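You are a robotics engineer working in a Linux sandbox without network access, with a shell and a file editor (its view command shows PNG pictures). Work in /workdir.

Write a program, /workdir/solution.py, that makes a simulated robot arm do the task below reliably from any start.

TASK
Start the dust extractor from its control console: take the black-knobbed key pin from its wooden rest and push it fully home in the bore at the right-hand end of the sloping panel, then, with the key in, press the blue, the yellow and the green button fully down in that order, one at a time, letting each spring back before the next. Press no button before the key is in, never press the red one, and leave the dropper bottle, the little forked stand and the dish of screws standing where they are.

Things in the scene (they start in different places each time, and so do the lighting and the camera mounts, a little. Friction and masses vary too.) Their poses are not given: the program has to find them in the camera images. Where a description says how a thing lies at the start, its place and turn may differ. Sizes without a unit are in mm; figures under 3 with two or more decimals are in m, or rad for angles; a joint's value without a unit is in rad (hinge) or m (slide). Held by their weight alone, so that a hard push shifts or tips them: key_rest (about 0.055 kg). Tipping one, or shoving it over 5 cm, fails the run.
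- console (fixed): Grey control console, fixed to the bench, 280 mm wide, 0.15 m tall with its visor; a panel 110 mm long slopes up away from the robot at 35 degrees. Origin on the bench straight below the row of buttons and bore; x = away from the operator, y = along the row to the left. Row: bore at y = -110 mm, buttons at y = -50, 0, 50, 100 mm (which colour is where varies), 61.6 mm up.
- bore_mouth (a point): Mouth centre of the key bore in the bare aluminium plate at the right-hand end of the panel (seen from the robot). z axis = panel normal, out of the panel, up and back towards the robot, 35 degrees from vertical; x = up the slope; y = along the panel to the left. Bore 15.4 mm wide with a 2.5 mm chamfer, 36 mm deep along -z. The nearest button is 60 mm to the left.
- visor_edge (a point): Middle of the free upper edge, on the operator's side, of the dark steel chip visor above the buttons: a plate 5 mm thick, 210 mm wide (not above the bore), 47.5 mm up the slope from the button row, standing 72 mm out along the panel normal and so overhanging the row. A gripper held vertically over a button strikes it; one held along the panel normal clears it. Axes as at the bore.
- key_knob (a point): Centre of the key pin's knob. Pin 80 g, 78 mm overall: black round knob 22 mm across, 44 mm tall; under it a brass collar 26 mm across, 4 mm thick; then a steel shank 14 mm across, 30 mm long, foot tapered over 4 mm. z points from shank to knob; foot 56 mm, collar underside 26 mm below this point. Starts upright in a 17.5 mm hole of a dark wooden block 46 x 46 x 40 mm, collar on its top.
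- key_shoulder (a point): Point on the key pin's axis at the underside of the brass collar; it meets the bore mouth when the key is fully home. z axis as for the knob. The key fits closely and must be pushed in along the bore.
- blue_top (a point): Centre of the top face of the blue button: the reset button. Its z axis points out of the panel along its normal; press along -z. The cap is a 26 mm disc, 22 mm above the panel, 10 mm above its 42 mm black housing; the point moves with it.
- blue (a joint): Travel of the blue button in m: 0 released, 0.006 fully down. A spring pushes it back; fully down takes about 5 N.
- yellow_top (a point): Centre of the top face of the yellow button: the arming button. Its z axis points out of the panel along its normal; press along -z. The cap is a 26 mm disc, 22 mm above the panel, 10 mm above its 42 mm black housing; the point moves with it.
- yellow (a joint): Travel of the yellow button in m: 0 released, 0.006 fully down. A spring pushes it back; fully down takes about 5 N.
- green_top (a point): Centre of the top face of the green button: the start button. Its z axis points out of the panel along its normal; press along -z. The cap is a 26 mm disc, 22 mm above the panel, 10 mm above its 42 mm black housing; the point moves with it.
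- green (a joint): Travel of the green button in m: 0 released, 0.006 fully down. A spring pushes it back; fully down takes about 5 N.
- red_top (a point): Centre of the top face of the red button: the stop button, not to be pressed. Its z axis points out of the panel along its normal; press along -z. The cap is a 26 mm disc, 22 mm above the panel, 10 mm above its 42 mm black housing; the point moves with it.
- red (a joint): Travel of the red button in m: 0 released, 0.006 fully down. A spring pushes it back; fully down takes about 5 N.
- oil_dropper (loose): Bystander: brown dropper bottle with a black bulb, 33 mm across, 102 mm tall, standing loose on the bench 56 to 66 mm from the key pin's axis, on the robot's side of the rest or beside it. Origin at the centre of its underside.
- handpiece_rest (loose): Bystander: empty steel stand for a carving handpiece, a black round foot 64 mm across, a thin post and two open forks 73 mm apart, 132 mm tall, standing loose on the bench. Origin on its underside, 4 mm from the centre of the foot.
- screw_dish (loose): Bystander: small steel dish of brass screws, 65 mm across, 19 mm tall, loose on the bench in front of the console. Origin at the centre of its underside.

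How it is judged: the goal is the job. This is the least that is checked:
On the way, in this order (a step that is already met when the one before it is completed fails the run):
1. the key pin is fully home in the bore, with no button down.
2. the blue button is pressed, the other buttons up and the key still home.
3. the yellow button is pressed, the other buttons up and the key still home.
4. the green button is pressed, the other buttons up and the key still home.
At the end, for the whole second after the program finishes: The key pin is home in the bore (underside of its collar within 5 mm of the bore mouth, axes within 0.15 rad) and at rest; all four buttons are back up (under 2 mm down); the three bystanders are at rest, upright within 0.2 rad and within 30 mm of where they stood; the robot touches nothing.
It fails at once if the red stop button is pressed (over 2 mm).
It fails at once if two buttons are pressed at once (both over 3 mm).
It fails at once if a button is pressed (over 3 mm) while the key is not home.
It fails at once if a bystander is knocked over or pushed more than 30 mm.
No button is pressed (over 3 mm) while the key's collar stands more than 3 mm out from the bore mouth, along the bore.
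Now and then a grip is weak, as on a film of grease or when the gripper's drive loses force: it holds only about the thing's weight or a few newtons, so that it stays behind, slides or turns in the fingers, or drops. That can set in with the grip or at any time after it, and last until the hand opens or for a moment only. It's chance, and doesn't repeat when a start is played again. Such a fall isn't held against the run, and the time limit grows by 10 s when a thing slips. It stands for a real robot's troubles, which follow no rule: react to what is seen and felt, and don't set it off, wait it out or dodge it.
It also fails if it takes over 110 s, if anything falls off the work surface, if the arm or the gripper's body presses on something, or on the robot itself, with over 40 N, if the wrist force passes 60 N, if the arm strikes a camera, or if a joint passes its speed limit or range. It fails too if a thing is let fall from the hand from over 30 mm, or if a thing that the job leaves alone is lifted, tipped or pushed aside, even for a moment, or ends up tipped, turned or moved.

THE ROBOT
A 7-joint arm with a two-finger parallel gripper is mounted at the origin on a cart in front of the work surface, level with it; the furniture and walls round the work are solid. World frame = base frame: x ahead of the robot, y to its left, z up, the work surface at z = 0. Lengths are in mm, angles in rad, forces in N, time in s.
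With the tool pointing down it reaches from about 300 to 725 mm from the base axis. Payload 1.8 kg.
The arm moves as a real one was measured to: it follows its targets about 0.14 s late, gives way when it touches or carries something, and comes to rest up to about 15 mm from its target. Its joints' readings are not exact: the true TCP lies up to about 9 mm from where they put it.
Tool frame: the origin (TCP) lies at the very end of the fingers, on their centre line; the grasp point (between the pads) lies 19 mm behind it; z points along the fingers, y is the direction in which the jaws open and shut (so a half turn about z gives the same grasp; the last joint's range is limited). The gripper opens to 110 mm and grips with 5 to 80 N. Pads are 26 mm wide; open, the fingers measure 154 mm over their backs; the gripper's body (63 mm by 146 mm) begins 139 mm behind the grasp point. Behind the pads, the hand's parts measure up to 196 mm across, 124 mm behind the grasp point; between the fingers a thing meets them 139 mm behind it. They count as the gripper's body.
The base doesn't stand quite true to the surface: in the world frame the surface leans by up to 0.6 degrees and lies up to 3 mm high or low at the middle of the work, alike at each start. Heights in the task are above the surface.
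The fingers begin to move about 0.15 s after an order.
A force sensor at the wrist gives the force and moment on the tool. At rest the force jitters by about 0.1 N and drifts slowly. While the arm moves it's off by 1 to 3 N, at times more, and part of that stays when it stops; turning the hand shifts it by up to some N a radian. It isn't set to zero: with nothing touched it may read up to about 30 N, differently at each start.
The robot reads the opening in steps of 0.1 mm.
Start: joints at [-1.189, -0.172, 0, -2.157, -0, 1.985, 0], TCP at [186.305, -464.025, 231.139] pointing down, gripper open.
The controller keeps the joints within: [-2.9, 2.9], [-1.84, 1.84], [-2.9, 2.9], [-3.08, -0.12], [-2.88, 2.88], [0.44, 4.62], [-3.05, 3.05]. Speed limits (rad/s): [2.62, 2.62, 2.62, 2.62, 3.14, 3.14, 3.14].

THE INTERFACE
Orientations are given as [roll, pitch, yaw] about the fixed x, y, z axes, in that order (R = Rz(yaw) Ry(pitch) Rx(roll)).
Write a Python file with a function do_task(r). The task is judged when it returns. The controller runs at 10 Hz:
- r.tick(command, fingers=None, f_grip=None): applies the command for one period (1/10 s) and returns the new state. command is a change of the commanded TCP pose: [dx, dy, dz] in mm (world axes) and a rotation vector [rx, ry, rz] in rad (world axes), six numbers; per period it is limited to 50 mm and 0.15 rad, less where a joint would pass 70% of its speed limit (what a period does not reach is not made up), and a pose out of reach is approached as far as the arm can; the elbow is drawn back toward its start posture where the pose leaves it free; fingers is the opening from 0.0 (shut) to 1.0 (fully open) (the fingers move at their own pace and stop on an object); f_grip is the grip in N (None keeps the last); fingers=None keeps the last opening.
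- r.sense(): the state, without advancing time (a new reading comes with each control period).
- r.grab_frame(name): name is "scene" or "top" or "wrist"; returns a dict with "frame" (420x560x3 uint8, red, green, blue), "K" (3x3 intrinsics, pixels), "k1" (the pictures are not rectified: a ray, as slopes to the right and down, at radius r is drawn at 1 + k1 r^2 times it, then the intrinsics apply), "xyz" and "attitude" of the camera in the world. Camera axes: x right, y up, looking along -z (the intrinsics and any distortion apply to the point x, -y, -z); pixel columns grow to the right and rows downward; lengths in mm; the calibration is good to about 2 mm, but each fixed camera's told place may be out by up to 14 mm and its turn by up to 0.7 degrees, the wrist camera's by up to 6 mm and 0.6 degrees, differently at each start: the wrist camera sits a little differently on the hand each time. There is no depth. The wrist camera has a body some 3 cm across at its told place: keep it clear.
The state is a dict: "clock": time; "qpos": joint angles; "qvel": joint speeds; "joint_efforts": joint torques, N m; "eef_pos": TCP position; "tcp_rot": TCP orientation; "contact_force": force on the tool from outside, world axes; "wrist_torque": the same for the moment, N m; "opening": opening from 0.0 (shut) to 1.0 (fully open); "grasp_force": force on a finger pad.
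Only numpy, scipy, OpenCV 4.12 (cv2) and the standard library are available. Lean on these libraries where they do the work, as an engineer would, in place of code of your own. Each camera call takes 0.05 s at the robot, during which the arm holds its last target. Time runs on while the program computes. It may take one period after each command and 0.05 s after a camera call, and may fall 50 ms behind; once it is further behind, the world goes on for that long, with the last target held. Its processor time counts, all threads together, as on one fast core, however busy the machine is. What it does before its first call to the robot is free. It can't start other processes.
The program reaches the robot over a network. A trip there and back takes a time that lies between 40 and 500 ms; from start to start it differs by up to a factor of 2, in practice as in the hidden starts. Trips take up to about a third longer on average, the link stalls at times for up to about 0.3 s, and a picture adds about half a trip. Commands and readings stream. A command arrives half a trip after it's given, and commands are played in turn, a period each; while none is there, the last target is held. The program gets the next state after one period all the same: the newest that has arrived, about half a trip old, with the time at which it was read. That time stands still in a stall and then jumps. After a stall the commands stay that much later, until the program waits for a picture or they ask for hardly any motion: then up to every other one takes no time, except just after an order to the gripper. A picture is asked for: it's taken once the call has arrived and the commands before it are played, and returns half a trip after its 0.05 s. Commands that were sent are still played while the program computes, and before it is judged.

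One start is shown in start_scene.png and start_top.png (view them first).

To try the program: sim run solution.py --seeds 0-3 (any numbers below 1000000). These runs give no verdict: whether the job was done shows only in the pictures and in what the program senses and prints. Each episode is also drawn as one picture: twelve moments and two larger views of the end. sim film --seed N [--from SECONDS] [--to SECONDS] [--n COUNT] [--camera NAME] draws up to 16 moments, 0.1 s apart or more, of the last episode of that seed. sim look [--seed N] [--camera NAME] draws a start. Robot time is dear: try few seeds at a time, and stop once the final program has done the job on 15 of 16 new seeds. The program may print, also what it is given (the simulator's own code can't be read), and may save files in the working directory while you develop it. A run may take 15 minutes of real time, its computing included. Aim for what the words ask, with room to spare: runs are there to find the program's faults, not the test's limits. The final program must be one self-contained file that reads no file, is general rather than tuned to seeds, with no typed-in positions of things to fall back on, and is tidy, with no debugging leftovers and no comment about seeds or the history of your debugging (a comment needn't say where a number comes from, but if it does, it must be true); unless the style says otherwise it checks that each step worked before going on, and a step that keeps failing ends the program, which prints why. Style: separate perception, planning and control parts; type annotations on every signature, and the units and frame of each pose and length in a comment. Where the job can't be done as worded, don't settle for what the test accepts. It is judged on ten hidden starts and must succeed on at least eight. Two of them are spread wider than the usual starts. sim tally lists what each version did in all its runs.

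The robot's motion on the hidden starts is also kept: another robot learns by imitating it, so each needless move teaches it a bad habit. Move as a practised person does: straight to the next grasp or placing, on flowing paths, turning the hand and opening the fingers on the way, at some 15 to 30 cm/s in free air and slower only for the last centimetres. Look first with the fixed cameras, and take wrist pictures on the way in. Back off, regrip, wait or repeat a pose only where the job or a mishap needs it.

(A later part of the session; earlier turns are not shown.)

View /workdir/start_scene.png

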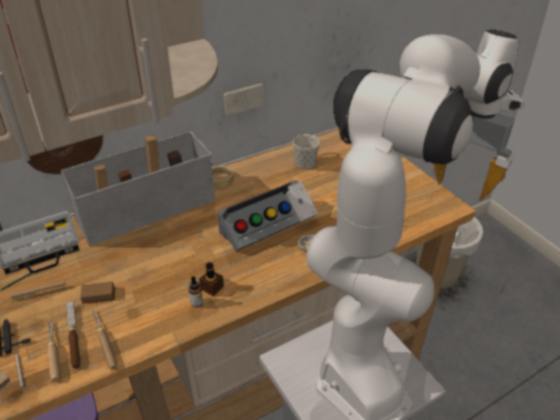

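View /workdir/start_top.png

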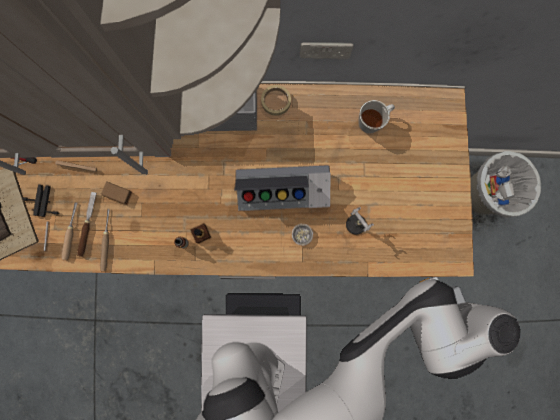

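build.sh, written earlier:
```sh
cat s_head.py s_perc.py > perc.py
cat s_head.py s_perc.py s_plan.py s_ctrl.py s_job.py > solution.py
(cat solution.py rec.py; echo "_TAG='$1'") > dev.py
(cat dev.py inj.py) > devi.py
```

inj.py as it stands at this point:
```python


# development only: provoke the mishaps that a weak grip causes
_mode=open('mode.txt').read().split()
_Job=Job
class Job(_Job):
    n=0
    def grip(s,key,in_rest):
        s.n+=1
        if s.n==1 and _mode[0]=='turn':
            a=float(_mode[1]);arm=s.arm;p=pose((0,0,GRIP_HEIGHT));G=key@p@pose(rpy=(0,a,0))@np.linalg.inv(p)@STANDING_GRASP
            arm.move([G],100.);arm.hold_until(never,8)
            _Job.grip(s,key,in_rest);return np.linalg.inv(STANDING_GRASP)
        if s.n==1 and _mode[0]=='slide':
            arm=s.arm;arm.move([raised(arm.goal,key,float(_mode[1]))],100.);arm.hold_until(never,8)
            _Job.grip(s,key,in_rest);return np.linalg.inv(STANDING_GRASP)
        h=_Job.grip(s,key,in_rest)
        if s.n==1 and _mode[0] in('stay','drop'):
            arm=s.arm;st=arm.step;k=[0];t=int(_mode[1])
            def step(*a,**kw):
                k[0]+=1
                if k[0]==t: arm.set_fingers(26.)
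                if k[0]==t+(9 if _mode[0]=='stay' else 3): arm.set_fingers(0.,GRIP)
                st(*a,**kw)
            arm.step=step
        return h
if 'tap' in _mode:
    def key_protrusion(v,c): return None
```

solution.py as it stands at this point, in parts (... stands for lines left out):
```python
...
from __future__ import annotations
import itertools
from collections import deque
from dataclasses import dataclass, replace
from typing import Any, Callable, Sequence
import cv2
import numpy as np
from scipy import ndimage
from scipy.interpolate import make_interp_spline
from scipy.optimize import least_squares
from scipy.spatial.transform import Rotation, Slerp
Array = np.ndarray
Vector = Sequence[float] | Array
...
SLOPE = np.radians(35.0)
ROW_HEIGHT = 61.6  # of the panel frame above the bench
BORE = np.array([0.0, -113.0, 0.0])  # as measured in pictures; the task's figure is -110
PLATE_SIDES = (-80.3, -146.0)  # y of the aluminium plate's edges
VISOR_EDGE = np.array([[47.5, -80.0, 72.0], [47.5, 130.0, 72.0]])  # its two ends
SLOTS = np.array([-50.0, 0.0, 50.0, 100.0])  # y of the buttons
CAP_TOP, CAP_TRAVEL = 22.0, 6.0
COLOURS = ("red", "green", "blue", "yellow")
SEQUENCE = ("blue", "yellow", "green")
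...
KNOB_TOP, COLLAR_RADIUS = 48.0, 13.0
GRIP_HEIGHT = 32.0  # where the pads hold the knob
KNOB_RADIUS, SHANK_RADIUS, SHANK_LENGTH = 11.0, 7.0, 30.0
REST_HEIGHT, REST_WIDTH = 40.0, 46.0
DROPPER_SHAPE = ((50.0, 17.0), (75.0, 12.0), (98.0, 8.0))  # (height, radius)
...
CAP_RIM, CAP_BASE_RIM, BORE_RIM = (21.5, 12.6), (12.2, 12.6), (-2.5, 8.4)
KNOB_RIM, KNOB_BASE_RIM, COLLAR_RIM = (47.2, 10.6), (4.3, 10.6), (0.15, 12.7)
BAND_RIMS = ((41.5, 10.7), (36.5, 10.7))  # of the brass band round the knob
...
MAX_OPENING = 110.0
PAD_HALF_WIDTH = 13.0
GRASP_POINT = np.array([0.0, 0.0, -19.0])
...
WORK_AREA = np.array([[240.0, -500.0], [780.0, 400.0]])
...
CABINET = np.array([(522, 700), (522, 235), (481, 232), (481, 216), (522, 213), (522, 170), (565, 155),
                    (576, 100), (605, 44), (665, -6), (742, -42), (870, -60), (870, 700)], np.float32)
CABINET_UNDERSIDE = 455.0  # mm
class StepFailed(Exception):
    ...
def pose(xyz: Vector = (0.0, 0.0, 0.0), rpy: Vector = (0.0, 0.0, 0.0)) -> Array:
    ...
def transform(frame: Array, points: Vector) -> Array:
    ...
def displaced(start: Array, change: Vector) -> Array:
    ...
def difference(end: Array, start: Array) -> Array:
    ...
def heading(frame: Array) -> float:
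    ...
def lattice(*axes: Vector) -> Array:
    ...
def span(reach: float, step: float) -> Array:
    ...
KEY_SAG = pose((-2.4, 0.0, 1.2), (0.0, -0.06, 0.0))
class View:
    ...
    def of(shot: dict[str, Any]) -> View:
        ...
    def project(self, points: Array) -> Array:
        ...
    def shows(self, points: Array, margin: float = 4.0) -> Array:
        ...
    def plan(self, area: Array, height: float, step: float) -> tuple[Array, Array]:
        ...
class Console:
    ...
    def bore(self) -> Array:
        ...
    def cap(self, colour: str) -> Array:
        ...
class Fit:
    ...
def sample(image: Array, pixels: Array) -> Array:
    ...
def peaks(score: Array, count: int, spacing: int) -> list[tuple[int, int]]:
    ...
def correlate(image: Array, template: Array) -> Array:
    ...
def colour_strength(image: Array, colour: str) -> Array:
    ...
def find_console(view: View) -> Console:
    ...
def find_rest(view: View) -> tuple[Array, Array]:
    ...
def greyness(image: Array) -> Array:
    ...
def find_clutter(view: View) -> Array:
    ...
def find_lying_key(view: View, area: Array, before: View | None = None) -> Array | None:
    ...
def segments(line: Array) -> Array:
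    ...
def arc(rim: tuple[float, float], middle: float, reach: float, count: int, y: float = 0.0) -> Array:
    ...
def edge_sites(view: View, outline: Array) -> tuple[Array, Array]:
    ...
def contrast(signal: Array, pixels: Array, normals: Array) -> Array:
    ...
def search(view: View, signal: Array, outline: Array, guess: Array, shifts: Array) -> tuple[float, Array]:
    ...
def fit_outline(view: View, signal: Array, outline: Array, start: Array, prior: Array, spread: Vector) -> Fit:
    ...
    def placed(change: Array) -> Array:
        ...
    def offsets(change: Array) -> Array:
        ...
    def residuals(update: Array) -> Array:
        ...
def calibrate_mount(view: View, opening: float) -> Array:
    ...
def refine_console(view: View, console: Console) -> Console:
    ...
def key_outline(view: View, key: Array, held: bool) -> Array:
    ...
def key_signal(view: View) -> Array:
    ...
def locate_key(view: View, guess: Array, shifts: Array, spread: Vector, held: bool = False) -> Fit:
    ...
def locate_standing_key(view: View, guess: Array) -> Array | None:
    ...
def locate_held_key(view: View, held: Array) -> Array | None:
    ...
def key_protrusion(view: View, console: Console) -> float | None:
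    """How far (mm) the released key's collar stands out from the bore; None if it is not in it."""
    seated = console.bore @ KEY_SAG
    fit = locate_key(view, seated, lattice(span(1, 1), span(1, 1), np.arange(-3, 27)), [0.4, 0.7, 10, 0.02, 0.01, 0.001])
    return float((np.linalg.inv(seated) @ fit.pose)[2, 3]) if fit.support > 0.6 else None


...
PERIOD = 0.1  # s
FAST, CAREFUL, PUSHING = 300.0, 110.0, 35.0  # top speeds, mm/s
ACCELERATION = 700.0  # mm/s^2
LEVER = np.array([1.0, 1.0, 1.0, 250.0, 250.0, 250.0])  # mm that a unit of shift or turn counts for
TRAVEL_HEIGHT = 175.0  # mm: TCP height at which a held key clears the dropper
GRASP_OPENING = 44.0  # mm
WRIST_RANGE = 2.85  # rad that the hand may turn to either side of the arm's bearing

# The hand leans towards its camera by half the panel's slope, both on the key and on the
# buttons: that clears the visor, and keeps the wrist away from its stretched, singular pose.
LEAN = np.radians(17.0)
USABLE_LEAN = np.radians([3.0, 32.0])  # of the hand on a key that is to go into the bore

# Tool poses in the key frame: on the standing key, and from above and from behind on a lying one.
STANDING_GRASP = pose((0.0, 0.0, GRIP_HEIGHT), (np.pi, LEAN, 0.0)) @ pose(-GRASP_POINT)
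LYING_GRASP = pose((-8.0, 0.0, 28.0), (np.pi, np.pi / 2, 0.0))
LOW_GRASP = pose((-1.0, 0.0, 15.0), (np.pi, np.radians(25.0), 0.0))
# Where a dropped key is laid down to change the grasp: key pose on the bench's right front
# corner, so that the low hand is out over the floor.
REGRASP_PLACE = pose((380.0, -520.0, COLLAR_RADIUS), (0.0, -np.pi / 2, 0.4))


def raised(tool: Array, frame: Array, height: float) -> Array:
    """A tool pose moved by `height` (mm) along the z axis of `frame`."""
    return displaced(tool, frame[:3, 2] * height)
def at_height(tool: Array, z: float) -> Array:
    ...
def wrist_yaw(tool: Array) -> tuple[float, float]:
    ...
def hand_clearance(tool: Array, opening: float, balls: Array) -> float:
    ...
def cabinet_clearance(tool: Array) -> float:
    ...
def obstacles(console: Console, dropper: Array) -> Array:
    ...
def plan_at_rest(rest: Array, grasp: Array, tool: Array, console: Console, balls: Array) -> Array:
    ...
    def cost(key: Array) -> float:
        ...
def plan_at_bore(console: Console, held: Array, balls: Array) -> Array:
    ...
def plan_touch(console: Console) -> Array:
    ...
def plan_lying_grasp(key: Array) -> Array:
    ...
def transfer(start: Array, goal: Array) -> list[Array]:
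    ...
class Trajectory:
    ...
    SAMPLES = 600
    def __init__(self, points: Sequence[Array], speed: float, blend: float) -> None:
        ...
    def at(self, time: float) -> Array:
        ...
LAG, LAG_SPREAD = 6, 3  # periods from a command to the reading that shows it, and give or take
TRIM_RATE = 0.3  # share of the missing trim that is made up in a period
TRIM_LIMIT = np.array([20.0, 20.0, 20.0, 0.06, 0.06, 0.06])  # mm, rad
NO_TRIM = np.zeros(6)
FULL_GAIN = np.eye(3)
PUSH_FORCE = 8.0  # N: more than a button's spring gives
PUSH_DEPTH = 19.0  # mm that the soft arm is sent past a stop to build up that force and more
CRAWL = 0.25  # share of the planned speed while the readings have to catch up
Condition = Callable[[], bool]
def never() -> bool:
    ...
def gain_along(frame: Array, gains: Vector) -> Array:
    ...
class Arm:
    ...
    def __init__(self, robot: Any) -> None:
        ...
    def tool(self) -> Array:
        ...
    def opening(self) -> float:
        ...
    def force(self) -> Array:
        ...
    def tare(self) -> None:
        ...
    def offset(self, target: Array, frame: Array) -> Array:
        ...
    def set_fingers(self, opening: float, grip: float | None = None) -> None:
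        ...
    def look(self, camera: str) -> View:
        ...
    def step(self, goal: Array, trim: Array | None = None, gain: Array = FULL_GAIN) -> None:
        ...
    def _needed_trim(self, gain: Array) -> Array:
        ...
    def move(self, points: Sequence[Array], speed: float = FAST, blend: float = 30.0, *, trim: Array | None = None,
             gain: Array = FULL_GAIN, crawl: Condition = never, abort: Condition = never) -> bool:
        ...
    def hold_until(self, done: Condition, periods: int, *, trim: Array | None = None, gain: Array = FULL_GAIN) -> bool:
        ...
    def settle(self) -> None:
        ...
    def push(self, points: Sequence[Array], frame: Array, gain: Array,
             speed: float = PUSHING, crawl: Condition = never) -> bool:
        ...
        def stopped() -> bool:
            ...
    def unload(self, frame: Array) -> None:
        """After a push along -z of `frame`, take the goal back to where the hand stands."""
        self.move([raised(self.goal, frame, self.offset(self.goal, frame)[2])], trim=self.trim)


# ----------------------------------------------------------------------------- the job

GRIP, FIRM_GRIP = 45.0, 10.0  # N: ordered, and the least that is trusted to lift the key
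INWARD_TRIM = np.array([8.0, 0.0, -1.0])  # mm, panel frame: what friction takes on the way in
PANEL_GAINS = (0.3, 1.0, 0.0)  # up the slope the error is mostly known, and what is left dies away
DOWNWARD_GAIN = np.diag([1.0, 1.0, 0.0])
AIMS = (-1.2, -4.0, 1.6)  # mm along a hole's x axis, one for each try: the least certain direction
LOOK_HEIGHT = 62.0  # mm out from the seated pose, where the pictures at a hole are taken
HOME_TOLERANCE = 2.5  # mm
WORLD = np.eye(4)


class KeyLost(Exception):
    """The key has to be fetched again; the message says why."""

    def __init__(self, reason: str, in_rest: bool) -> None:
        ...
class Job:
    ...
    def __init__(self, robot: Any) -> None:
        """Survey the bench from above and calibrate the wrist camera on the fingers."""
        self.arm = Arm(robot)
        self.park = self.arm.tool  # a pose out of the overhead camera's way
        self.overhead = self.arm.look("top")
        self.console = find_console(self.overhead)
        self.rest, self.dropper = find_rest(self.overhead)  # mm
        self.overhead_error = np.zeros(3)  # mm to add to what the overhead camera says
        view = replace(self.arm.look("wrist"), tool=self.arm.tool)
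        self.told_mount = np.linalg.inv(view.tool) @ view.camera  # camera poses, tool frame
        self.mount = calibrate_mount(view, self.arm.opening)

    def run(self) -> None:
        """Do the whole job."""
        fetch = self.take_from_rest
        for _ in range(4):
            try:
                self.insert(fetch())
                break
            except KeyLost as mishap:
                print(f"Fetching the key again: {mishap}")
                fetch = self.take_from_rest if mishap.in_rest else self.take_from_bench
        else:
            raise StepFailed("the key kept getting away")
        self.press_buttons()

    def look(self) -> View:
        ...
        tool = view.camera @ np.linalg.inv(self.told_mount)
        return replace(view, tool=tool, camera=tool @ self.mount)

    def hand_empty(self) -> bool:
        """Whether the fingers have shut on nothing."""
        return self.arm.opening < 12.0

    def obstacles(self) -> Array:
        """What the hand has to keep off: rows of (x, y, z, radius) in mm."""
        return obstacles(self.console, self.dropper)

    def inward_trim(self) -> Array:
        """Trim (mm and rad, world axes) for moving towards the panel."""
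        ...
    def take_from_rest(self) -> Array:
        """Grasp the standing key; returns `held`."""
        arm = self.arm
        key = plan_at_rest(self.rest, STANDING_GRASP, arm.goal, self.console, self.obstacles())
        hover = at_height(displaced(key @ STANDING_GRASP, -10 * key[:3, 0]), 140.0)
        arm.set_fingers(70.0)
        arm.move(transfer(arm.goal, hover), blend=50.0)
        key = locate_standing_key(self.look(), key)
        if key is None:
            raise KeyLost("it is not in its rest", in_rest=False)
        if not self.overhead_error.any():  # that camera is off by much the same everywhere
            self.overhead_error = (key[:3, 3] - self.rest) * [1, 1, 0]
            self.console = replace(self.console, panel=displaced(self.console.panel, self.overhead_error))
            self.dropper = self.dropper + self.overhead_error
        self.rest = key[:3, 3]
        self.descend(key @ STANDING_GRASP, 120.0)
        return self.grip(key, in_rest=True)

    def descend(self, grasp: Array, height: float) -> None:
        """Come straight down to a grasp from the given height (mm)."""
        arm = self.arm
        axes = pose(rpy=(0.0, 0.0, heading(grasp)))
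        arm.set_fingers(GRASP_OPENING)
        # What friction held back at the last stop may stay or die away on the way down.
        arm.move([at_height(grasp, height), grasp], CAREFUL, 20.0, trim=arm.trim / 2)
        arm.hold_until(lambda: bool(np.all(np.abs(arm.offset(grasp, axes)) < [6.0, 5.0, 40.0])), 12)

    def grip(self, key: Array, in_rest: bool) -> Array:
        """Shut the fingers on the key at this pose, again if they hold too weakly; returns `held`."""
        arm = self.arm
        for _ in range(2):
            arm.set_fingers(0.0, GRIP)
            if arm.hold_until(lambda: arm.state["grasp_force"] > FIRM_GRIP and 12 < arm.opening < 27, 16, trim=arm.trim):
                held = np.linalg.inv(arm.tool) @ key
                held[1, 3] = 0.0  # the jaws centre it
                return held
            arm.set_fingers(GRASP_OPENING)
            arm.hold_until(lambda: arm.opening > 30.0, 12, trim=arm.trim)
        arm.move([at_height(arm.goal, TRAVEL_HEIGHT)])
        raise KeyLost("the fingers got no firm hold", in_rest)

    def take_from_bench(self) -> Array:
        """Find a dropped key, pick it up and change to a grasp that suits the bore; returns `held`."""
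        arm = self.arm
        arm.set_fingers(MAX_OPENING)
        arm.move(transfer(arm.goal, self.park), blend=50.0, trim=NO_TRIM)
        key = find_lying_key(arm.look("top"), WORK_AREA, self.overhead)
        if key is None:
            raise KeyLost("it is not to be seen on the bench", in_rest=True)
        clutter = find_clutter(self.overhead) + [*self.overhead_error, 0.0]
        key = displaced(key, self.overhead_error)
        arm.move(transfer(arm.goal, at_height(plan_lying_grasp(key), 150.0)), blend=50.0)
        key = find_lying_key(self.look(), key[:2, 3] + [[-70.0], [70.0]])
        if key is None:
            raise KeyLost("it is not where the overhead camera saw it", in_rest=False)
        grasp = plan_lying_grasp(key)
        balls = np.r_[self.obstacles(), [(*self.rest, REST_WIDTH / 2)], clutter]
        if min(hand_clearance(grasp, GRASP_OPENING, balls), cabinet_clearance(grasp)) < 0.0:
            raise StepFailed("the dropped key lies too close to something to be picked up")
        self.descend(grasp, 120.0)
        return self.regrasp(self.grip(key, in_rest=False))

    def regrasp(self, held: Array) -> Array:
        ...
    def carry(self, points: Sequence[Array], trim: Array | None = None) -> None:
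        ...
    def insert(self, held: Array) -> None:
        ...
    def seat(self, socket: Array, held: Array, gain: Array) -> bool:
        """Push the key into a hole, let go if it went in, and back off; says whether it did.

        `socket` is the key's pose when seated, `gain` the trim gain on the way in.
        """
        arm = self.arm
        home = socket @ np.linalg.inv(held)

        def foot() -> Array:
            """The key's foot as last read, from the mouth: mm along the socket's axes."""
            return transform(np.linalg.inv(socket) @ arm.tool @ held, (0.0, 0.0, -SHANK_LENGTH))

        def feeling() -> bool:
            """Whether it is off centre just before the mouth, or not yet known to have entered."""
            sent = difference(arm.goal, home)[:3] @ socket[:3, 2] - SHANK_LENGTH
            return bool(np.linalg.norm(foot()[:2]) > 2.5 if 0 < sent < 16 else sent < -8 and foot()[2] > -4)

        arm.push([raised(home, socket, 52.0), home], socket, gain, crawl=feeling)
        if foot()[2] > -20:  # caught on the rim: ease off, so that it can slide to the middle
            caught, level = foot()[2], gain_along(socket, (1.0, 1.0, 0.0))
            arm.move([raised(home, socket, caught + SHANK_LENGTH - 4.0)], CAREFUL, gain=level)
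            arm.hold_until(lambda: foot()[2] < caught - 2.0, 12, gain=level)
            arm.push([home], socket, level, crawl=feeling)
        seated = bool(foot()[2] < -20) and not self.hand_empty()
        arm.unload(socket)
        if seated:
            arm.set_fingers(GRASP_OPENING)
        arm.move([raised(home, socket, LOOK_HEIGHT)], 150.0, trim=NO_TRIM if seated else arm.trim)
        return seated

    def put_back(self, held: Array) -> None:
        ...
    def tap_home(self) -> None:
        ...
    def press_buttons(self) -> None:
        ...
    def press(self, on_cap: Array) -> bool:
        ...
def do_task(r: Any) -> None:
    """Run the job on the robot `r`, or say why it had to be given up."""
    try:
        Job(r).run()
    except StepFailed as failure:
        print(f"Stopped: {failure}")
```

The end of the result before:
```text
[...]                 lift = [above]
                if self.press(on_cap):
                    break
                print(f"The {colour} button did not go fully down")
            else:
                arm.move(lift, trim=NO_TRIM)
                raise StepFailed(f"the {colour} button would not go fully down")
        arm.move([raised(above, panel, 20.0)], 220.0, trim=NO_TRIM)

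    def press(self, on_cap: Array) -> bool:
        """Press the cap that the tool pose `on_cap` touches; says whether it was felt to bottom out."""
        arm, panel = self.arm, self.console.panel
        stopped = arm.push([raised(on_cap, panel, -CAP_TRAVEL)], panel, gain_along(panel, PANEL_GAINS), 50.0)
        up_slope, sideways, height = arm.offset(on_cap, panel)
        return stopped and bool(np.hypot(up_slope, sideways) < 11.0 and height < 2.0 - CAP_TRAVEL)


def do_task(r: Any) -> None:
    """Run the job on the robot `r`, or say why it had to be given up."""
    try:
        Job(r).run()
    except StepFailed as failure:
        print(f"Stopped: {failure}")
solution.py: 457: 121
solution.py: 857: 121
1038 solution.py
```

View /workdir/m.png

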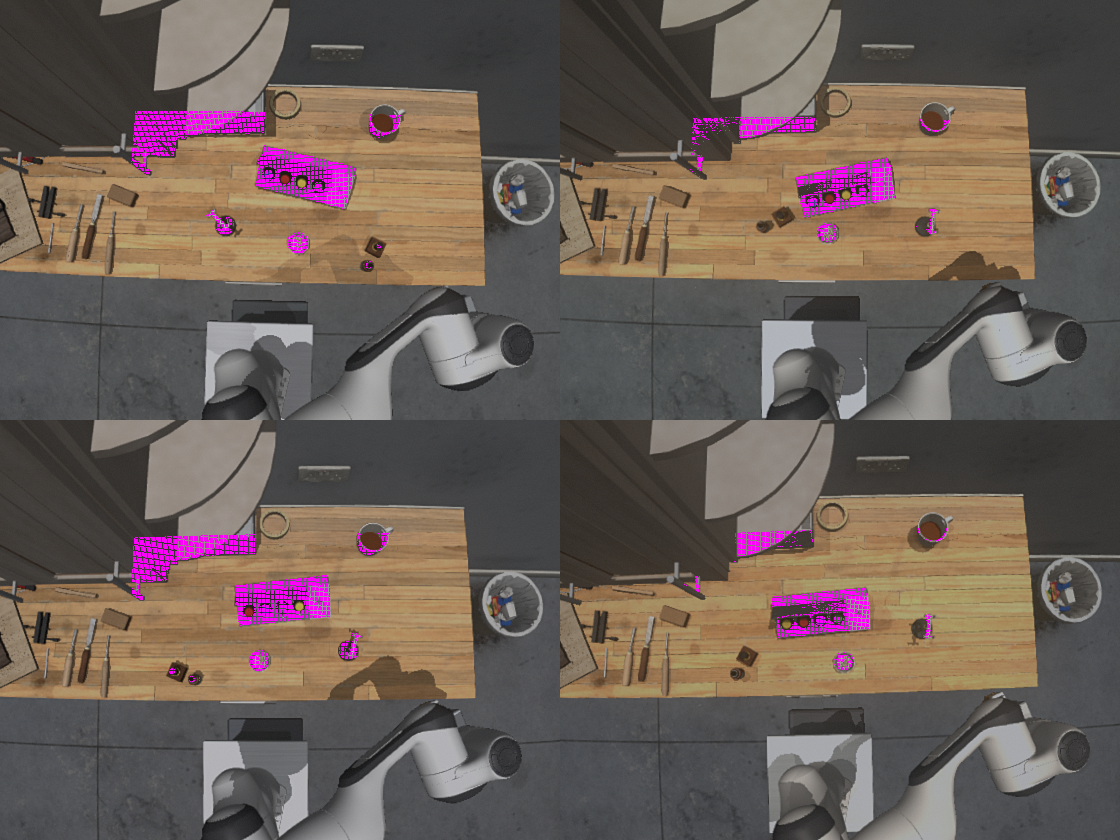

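```bash
cd /workdir && python3 - <<'E'
import re
def sub(fn,pairs):
    s=open(fn).read()
    for a,b in pairs:
        assert a in s,a
        s=s.replace(a,b)
    open(fn,'w').write(s)
sub('s_job.py',[
('''INWARD_TRIM =''','''KNOB_OPENINGS = (12.0, 27.0)  # mm: least and greatest reading with the knob between the yielding pads
INWARD_TRIM ='''),
('''HOME_TOLERANCE = 2.5  # mm
WORLD = np.eye(4)''','''ENTERED = 20.0  # mm that the key's foot has to be read inside a hole before it is let go
HOME_TOLERANCE = 2.5  # mm that the collar may stand out from the bore
WORLD = np.eye(4)  # pose of the world frame itself'''),
('find_rest(self.overhead)  # mm','find_rest(self.overhead)  # mm, world'),
('# mm to add to what the overhead camera says','# mm, world: to add to what the overhead camera says'),
('Fetching the key again: {mishap}','Lost the key: {mishap}'),
('self.arm.opening < 12.0','self.arm.opening < KNOB_OPENINGS[0]'),
('''    def obstacles(self)''','''    def holding(self) -> bool:
        """Whether the fingers grip the knob firmly."""
        return self.arm.state["grasp_force"] > FIRM_GRIP and KNOB_OPENINGS[0] < self.arm.opening < KNOB_OPENINGS[1]

    def obstacles(self)'''),
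('lambda: arm.state["grasp_force"] > FIRM_GRIP and 12 < arm.opening < 27','self.holding'),
('STANDING_GRASP, 120.0)','STANDING_GRASP)'),('self.descend(grasp, 120.0)','self.descend(grasp)'),
('grasp: Array, height: float) -> None','grasp: Array) -> None'),
('Come straight down to a grasp from the given height (mm).','Centre the hand over the tool pose `grasp` and come straight down to it.'),
('at_height(grasp, height)','at_height(grasp, 120.0)'),
('foot()[2] > -20:','foot()[2] > -ENTERED:'),('foot()[2] < -20)','foot()[2] < -ENTERED)'),
('''        print(f"Stopped: {failure}")
''','''        print(f"Stopped: {failure}")
    else:
        print("Done: the key is home and the three buttons have been pressed")
'''),
])
sub('s_perc.py',[('''    fit = locate_key(view, seated, lattice(span(1, 1), span(1, 1), np.arange(-3, 27)), [0.4''','''    shifts = lattice(span(1, 1), span(1, 1), np.arange(-3, 27))
    fit = locate_key(view, seated, shifts, [0.4''')])
sub('s_plan.py',[('''# Tool poses in the key frame: on''','''# Tool poses (mm, key frame): on'''),
('''key pose on the bench's right front
# corner, so''','''key pose (mm, world) on the bench's
# right front corner, so''')])
E
sh build.sh g; awk 'length>120{print FILENAME": "FNR": "length}' solution.py; python3 - <<'E'
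import ast,re
s=open('/workdir/solution.py').read();t=ast.parse(s)
names=set()
for n in t.body:
    if isinstance(n,ast.Assign):
        names|={x.id for x in ast.walk(n.targets[0]) if isinstance(x,ast.Name)}
for n in ast.walk(t):
    if isinstance(n,(ast.FunctionDef,ast.ClassDef)): names.add(n.name)
    if isinstance(n,ast.FunctionDef):
        if n.returns is None or any(a.annotation is None and a.arg!='self' for a in n.args.args+n.args.kwonlyargs): print('ann',n.name)
print([n for n in names if len(re.findall(r'\b'+n+r'\b',s))<2])
E
grep -n "print(\|seed" solution.py; sim run solution.py --seeds 100-103
```

```text
['do_task']
802:                print(f"Lost the key: {mishap}")
1026:                print(f"The {colour} button did not go fully down")
1045:        print(f"Stopped: {failure}")
1047:        print("Done: the key is home and the three buttons have been pressed")
seed 100: ran (28.64 s, 0.59 s of it while the program computed)
  peaks (forces smoothed over 0.04 s; joint_speed as a share of its limit): {'wrist_N': 14.44, 'joint_speed': 0.31}
  printed:
    Lost the key: it slipped from the fingers
    Done: the key is home and the three buttons have been pressed
seed 101: ran (26.6 s, 0.5 s of it while the program computed)
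  peaks (forces smoothed over 0.04 s; joint_speed as a share of its limit): {'wrist_N': 19.33, 'joint_speed': 0.39}
  printed:
    Done: the key is home and the three buttons have been pressed
seed 102: ran (29.22 s, 0.53 s of it while the program computed)
  peaks (forces smoothed over 0.04 s; joint_speed as a share of its limit): {'wrist_N': 15.64, 'joint_speed': 0.37}
  printed:
    Lost the key: it slipped from the fingers
    Done: the key is home and the three buttons have been pressed
seed 103: ran (27.26 s, 0.4 s of it while the program computed)
  peaks (forces smoothed over 0.04 s; joint_speed as a share of its limit): {'wrist_N': 19.9, 'joint_speed': 0.41}
  printed:
    Done: the key is home and the three buttons have been pressed
seed 100 drawn, picture: /workdir/pics/film_51_100.png
seed 101 drawn, picture: /workdir/pics/film_51_101.png
seed 102 drawn, picture: /workdir/pics/film_51_102.png
seed 103 drawn, picture: /workdir/pics/film_51_103.png
4 run
```

```bash
cd /workdir && sim film --seed 100 --from 4.5 --to 10.5 --n 16 --camera wrist; cat > ends.py <<'E'
import sys,glob,cv2,numpy as np,os
ims=[]
for s in sys.argv[1:]:
    f=max(glob.glob(f'pics/film_*_{s}.png'),key=os.path.getmtime);im=cv2.imread(f);h=im.shape[0]
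    a=cv2.resize(im[:225,:300],(400,300),interpolation=cv2.INTER_CUBIC);b=cv2.resize(im[450:675,900:],(400,300),interpolation=cv2.INTER_CUBIC)
    r=np.hstack([a,b,cv2.resize(im[675:],(800,300),interpolation=cv2.INTER_AREA)]);cv2.putText(r,s,(5,290),0,.8,(255,255,255),2);ims.append(r)
cv2.imwrite('m.png',np.vstack(ims))
E
python3 ends.py 100 101 102 103; ls -t pics | head -2
```

View /workdir/m.png

```text
picture: /workdir/pics/part_1_100.png
part_1_100.png
film_51_103.png
```

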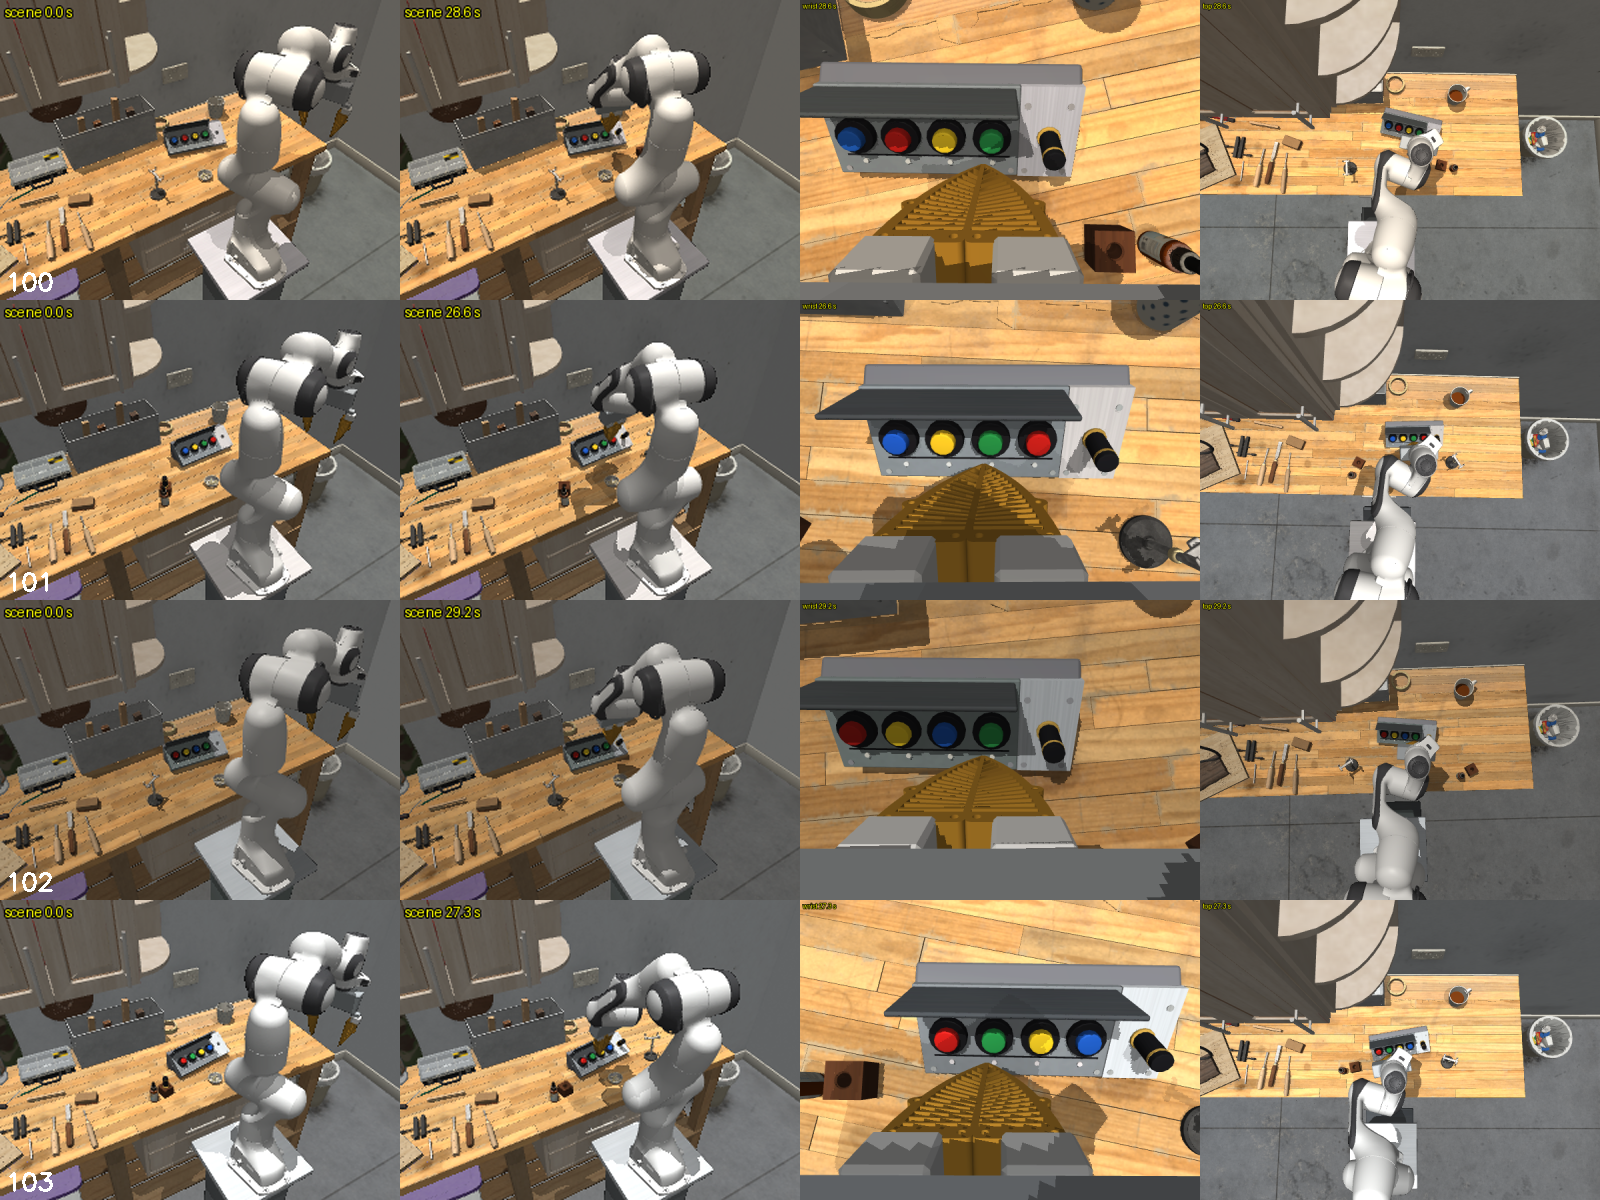

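View /workdir/pics/part_1_100.png

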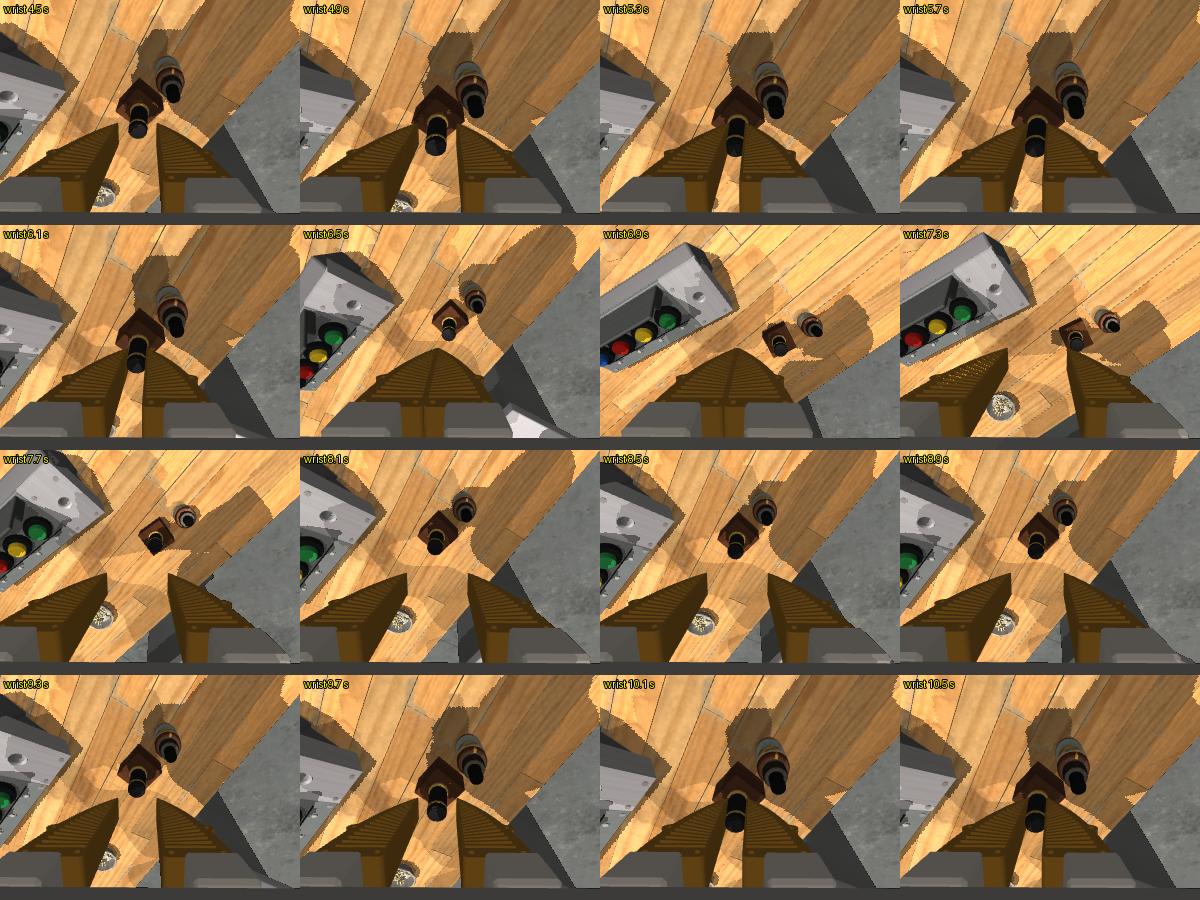

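```bash
cd /workdir && sim run solution.py --seeds 104-109 | grep -v drawn; python3 ends.py 104 105 106 107 108 109
```

View /workdir/m.png

```text
seed 104: ran (22.43 s, 0.47 s of it while the program computed)
  peaks (forces smoothed over 0.04 s; joint_speed as a share of its limit): {'wrist_N': 18.9, 'joint_speed': 0.4}
  printed:
    Done: the key is home and the three buttons have been pressed
seed 105: ran (29.38 s, 0.49 s of it while the program computed)
  peaks (forces smoothed over 0.04 s; joint_speed as a share of its limit): {'wrist_N': 19.52, 'joint_speed': 0.42}
  printed:
    Done: the key is home and the three buttons have been pressed
seed 106: ran (25.02 s, 0.5 s of it while the program computed)
  peaks (forces smoothed over 0.04 s; joint_speed as a share of its limit): {'wrist_N': 17.33, 'joint_speed': 0.48}
  printed:
    Done: the key is home and the three buttons have been pressed
seed 107: ran (24.13 s, 0.47 s of it while the program computed)
  peaks (forces smoothed over 0.04 s; joint_speed as a share of its limit): {'wrist_N': 17.72, 'joint_speed': 0.31}
  printed:
    Done: the key is home and the three buttons have been pressed
seed 108: ran (23.82 s, 0.47 s of it while the program computed)
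  peaks (forces smoothed over 0.04 s; joint_speed as a share of its limit): {'wrist_N': 17.89, 'joint_speed': 0.37}
  printed:
    Done: the key is home and the three buttons have been pressed
seed 109: ran (32.57 s, 0.46 s of it while the program computed)
  peaks (forces smoothed over 0.04 s; joint_speed as a share of its limit): {'wrist_N': 15.76, 'joint_speed': 0.37}
  printed:
    Lost the key: it slipped from the fingers
    Done: the key is home and the three buttons have been pressed
6 run
```

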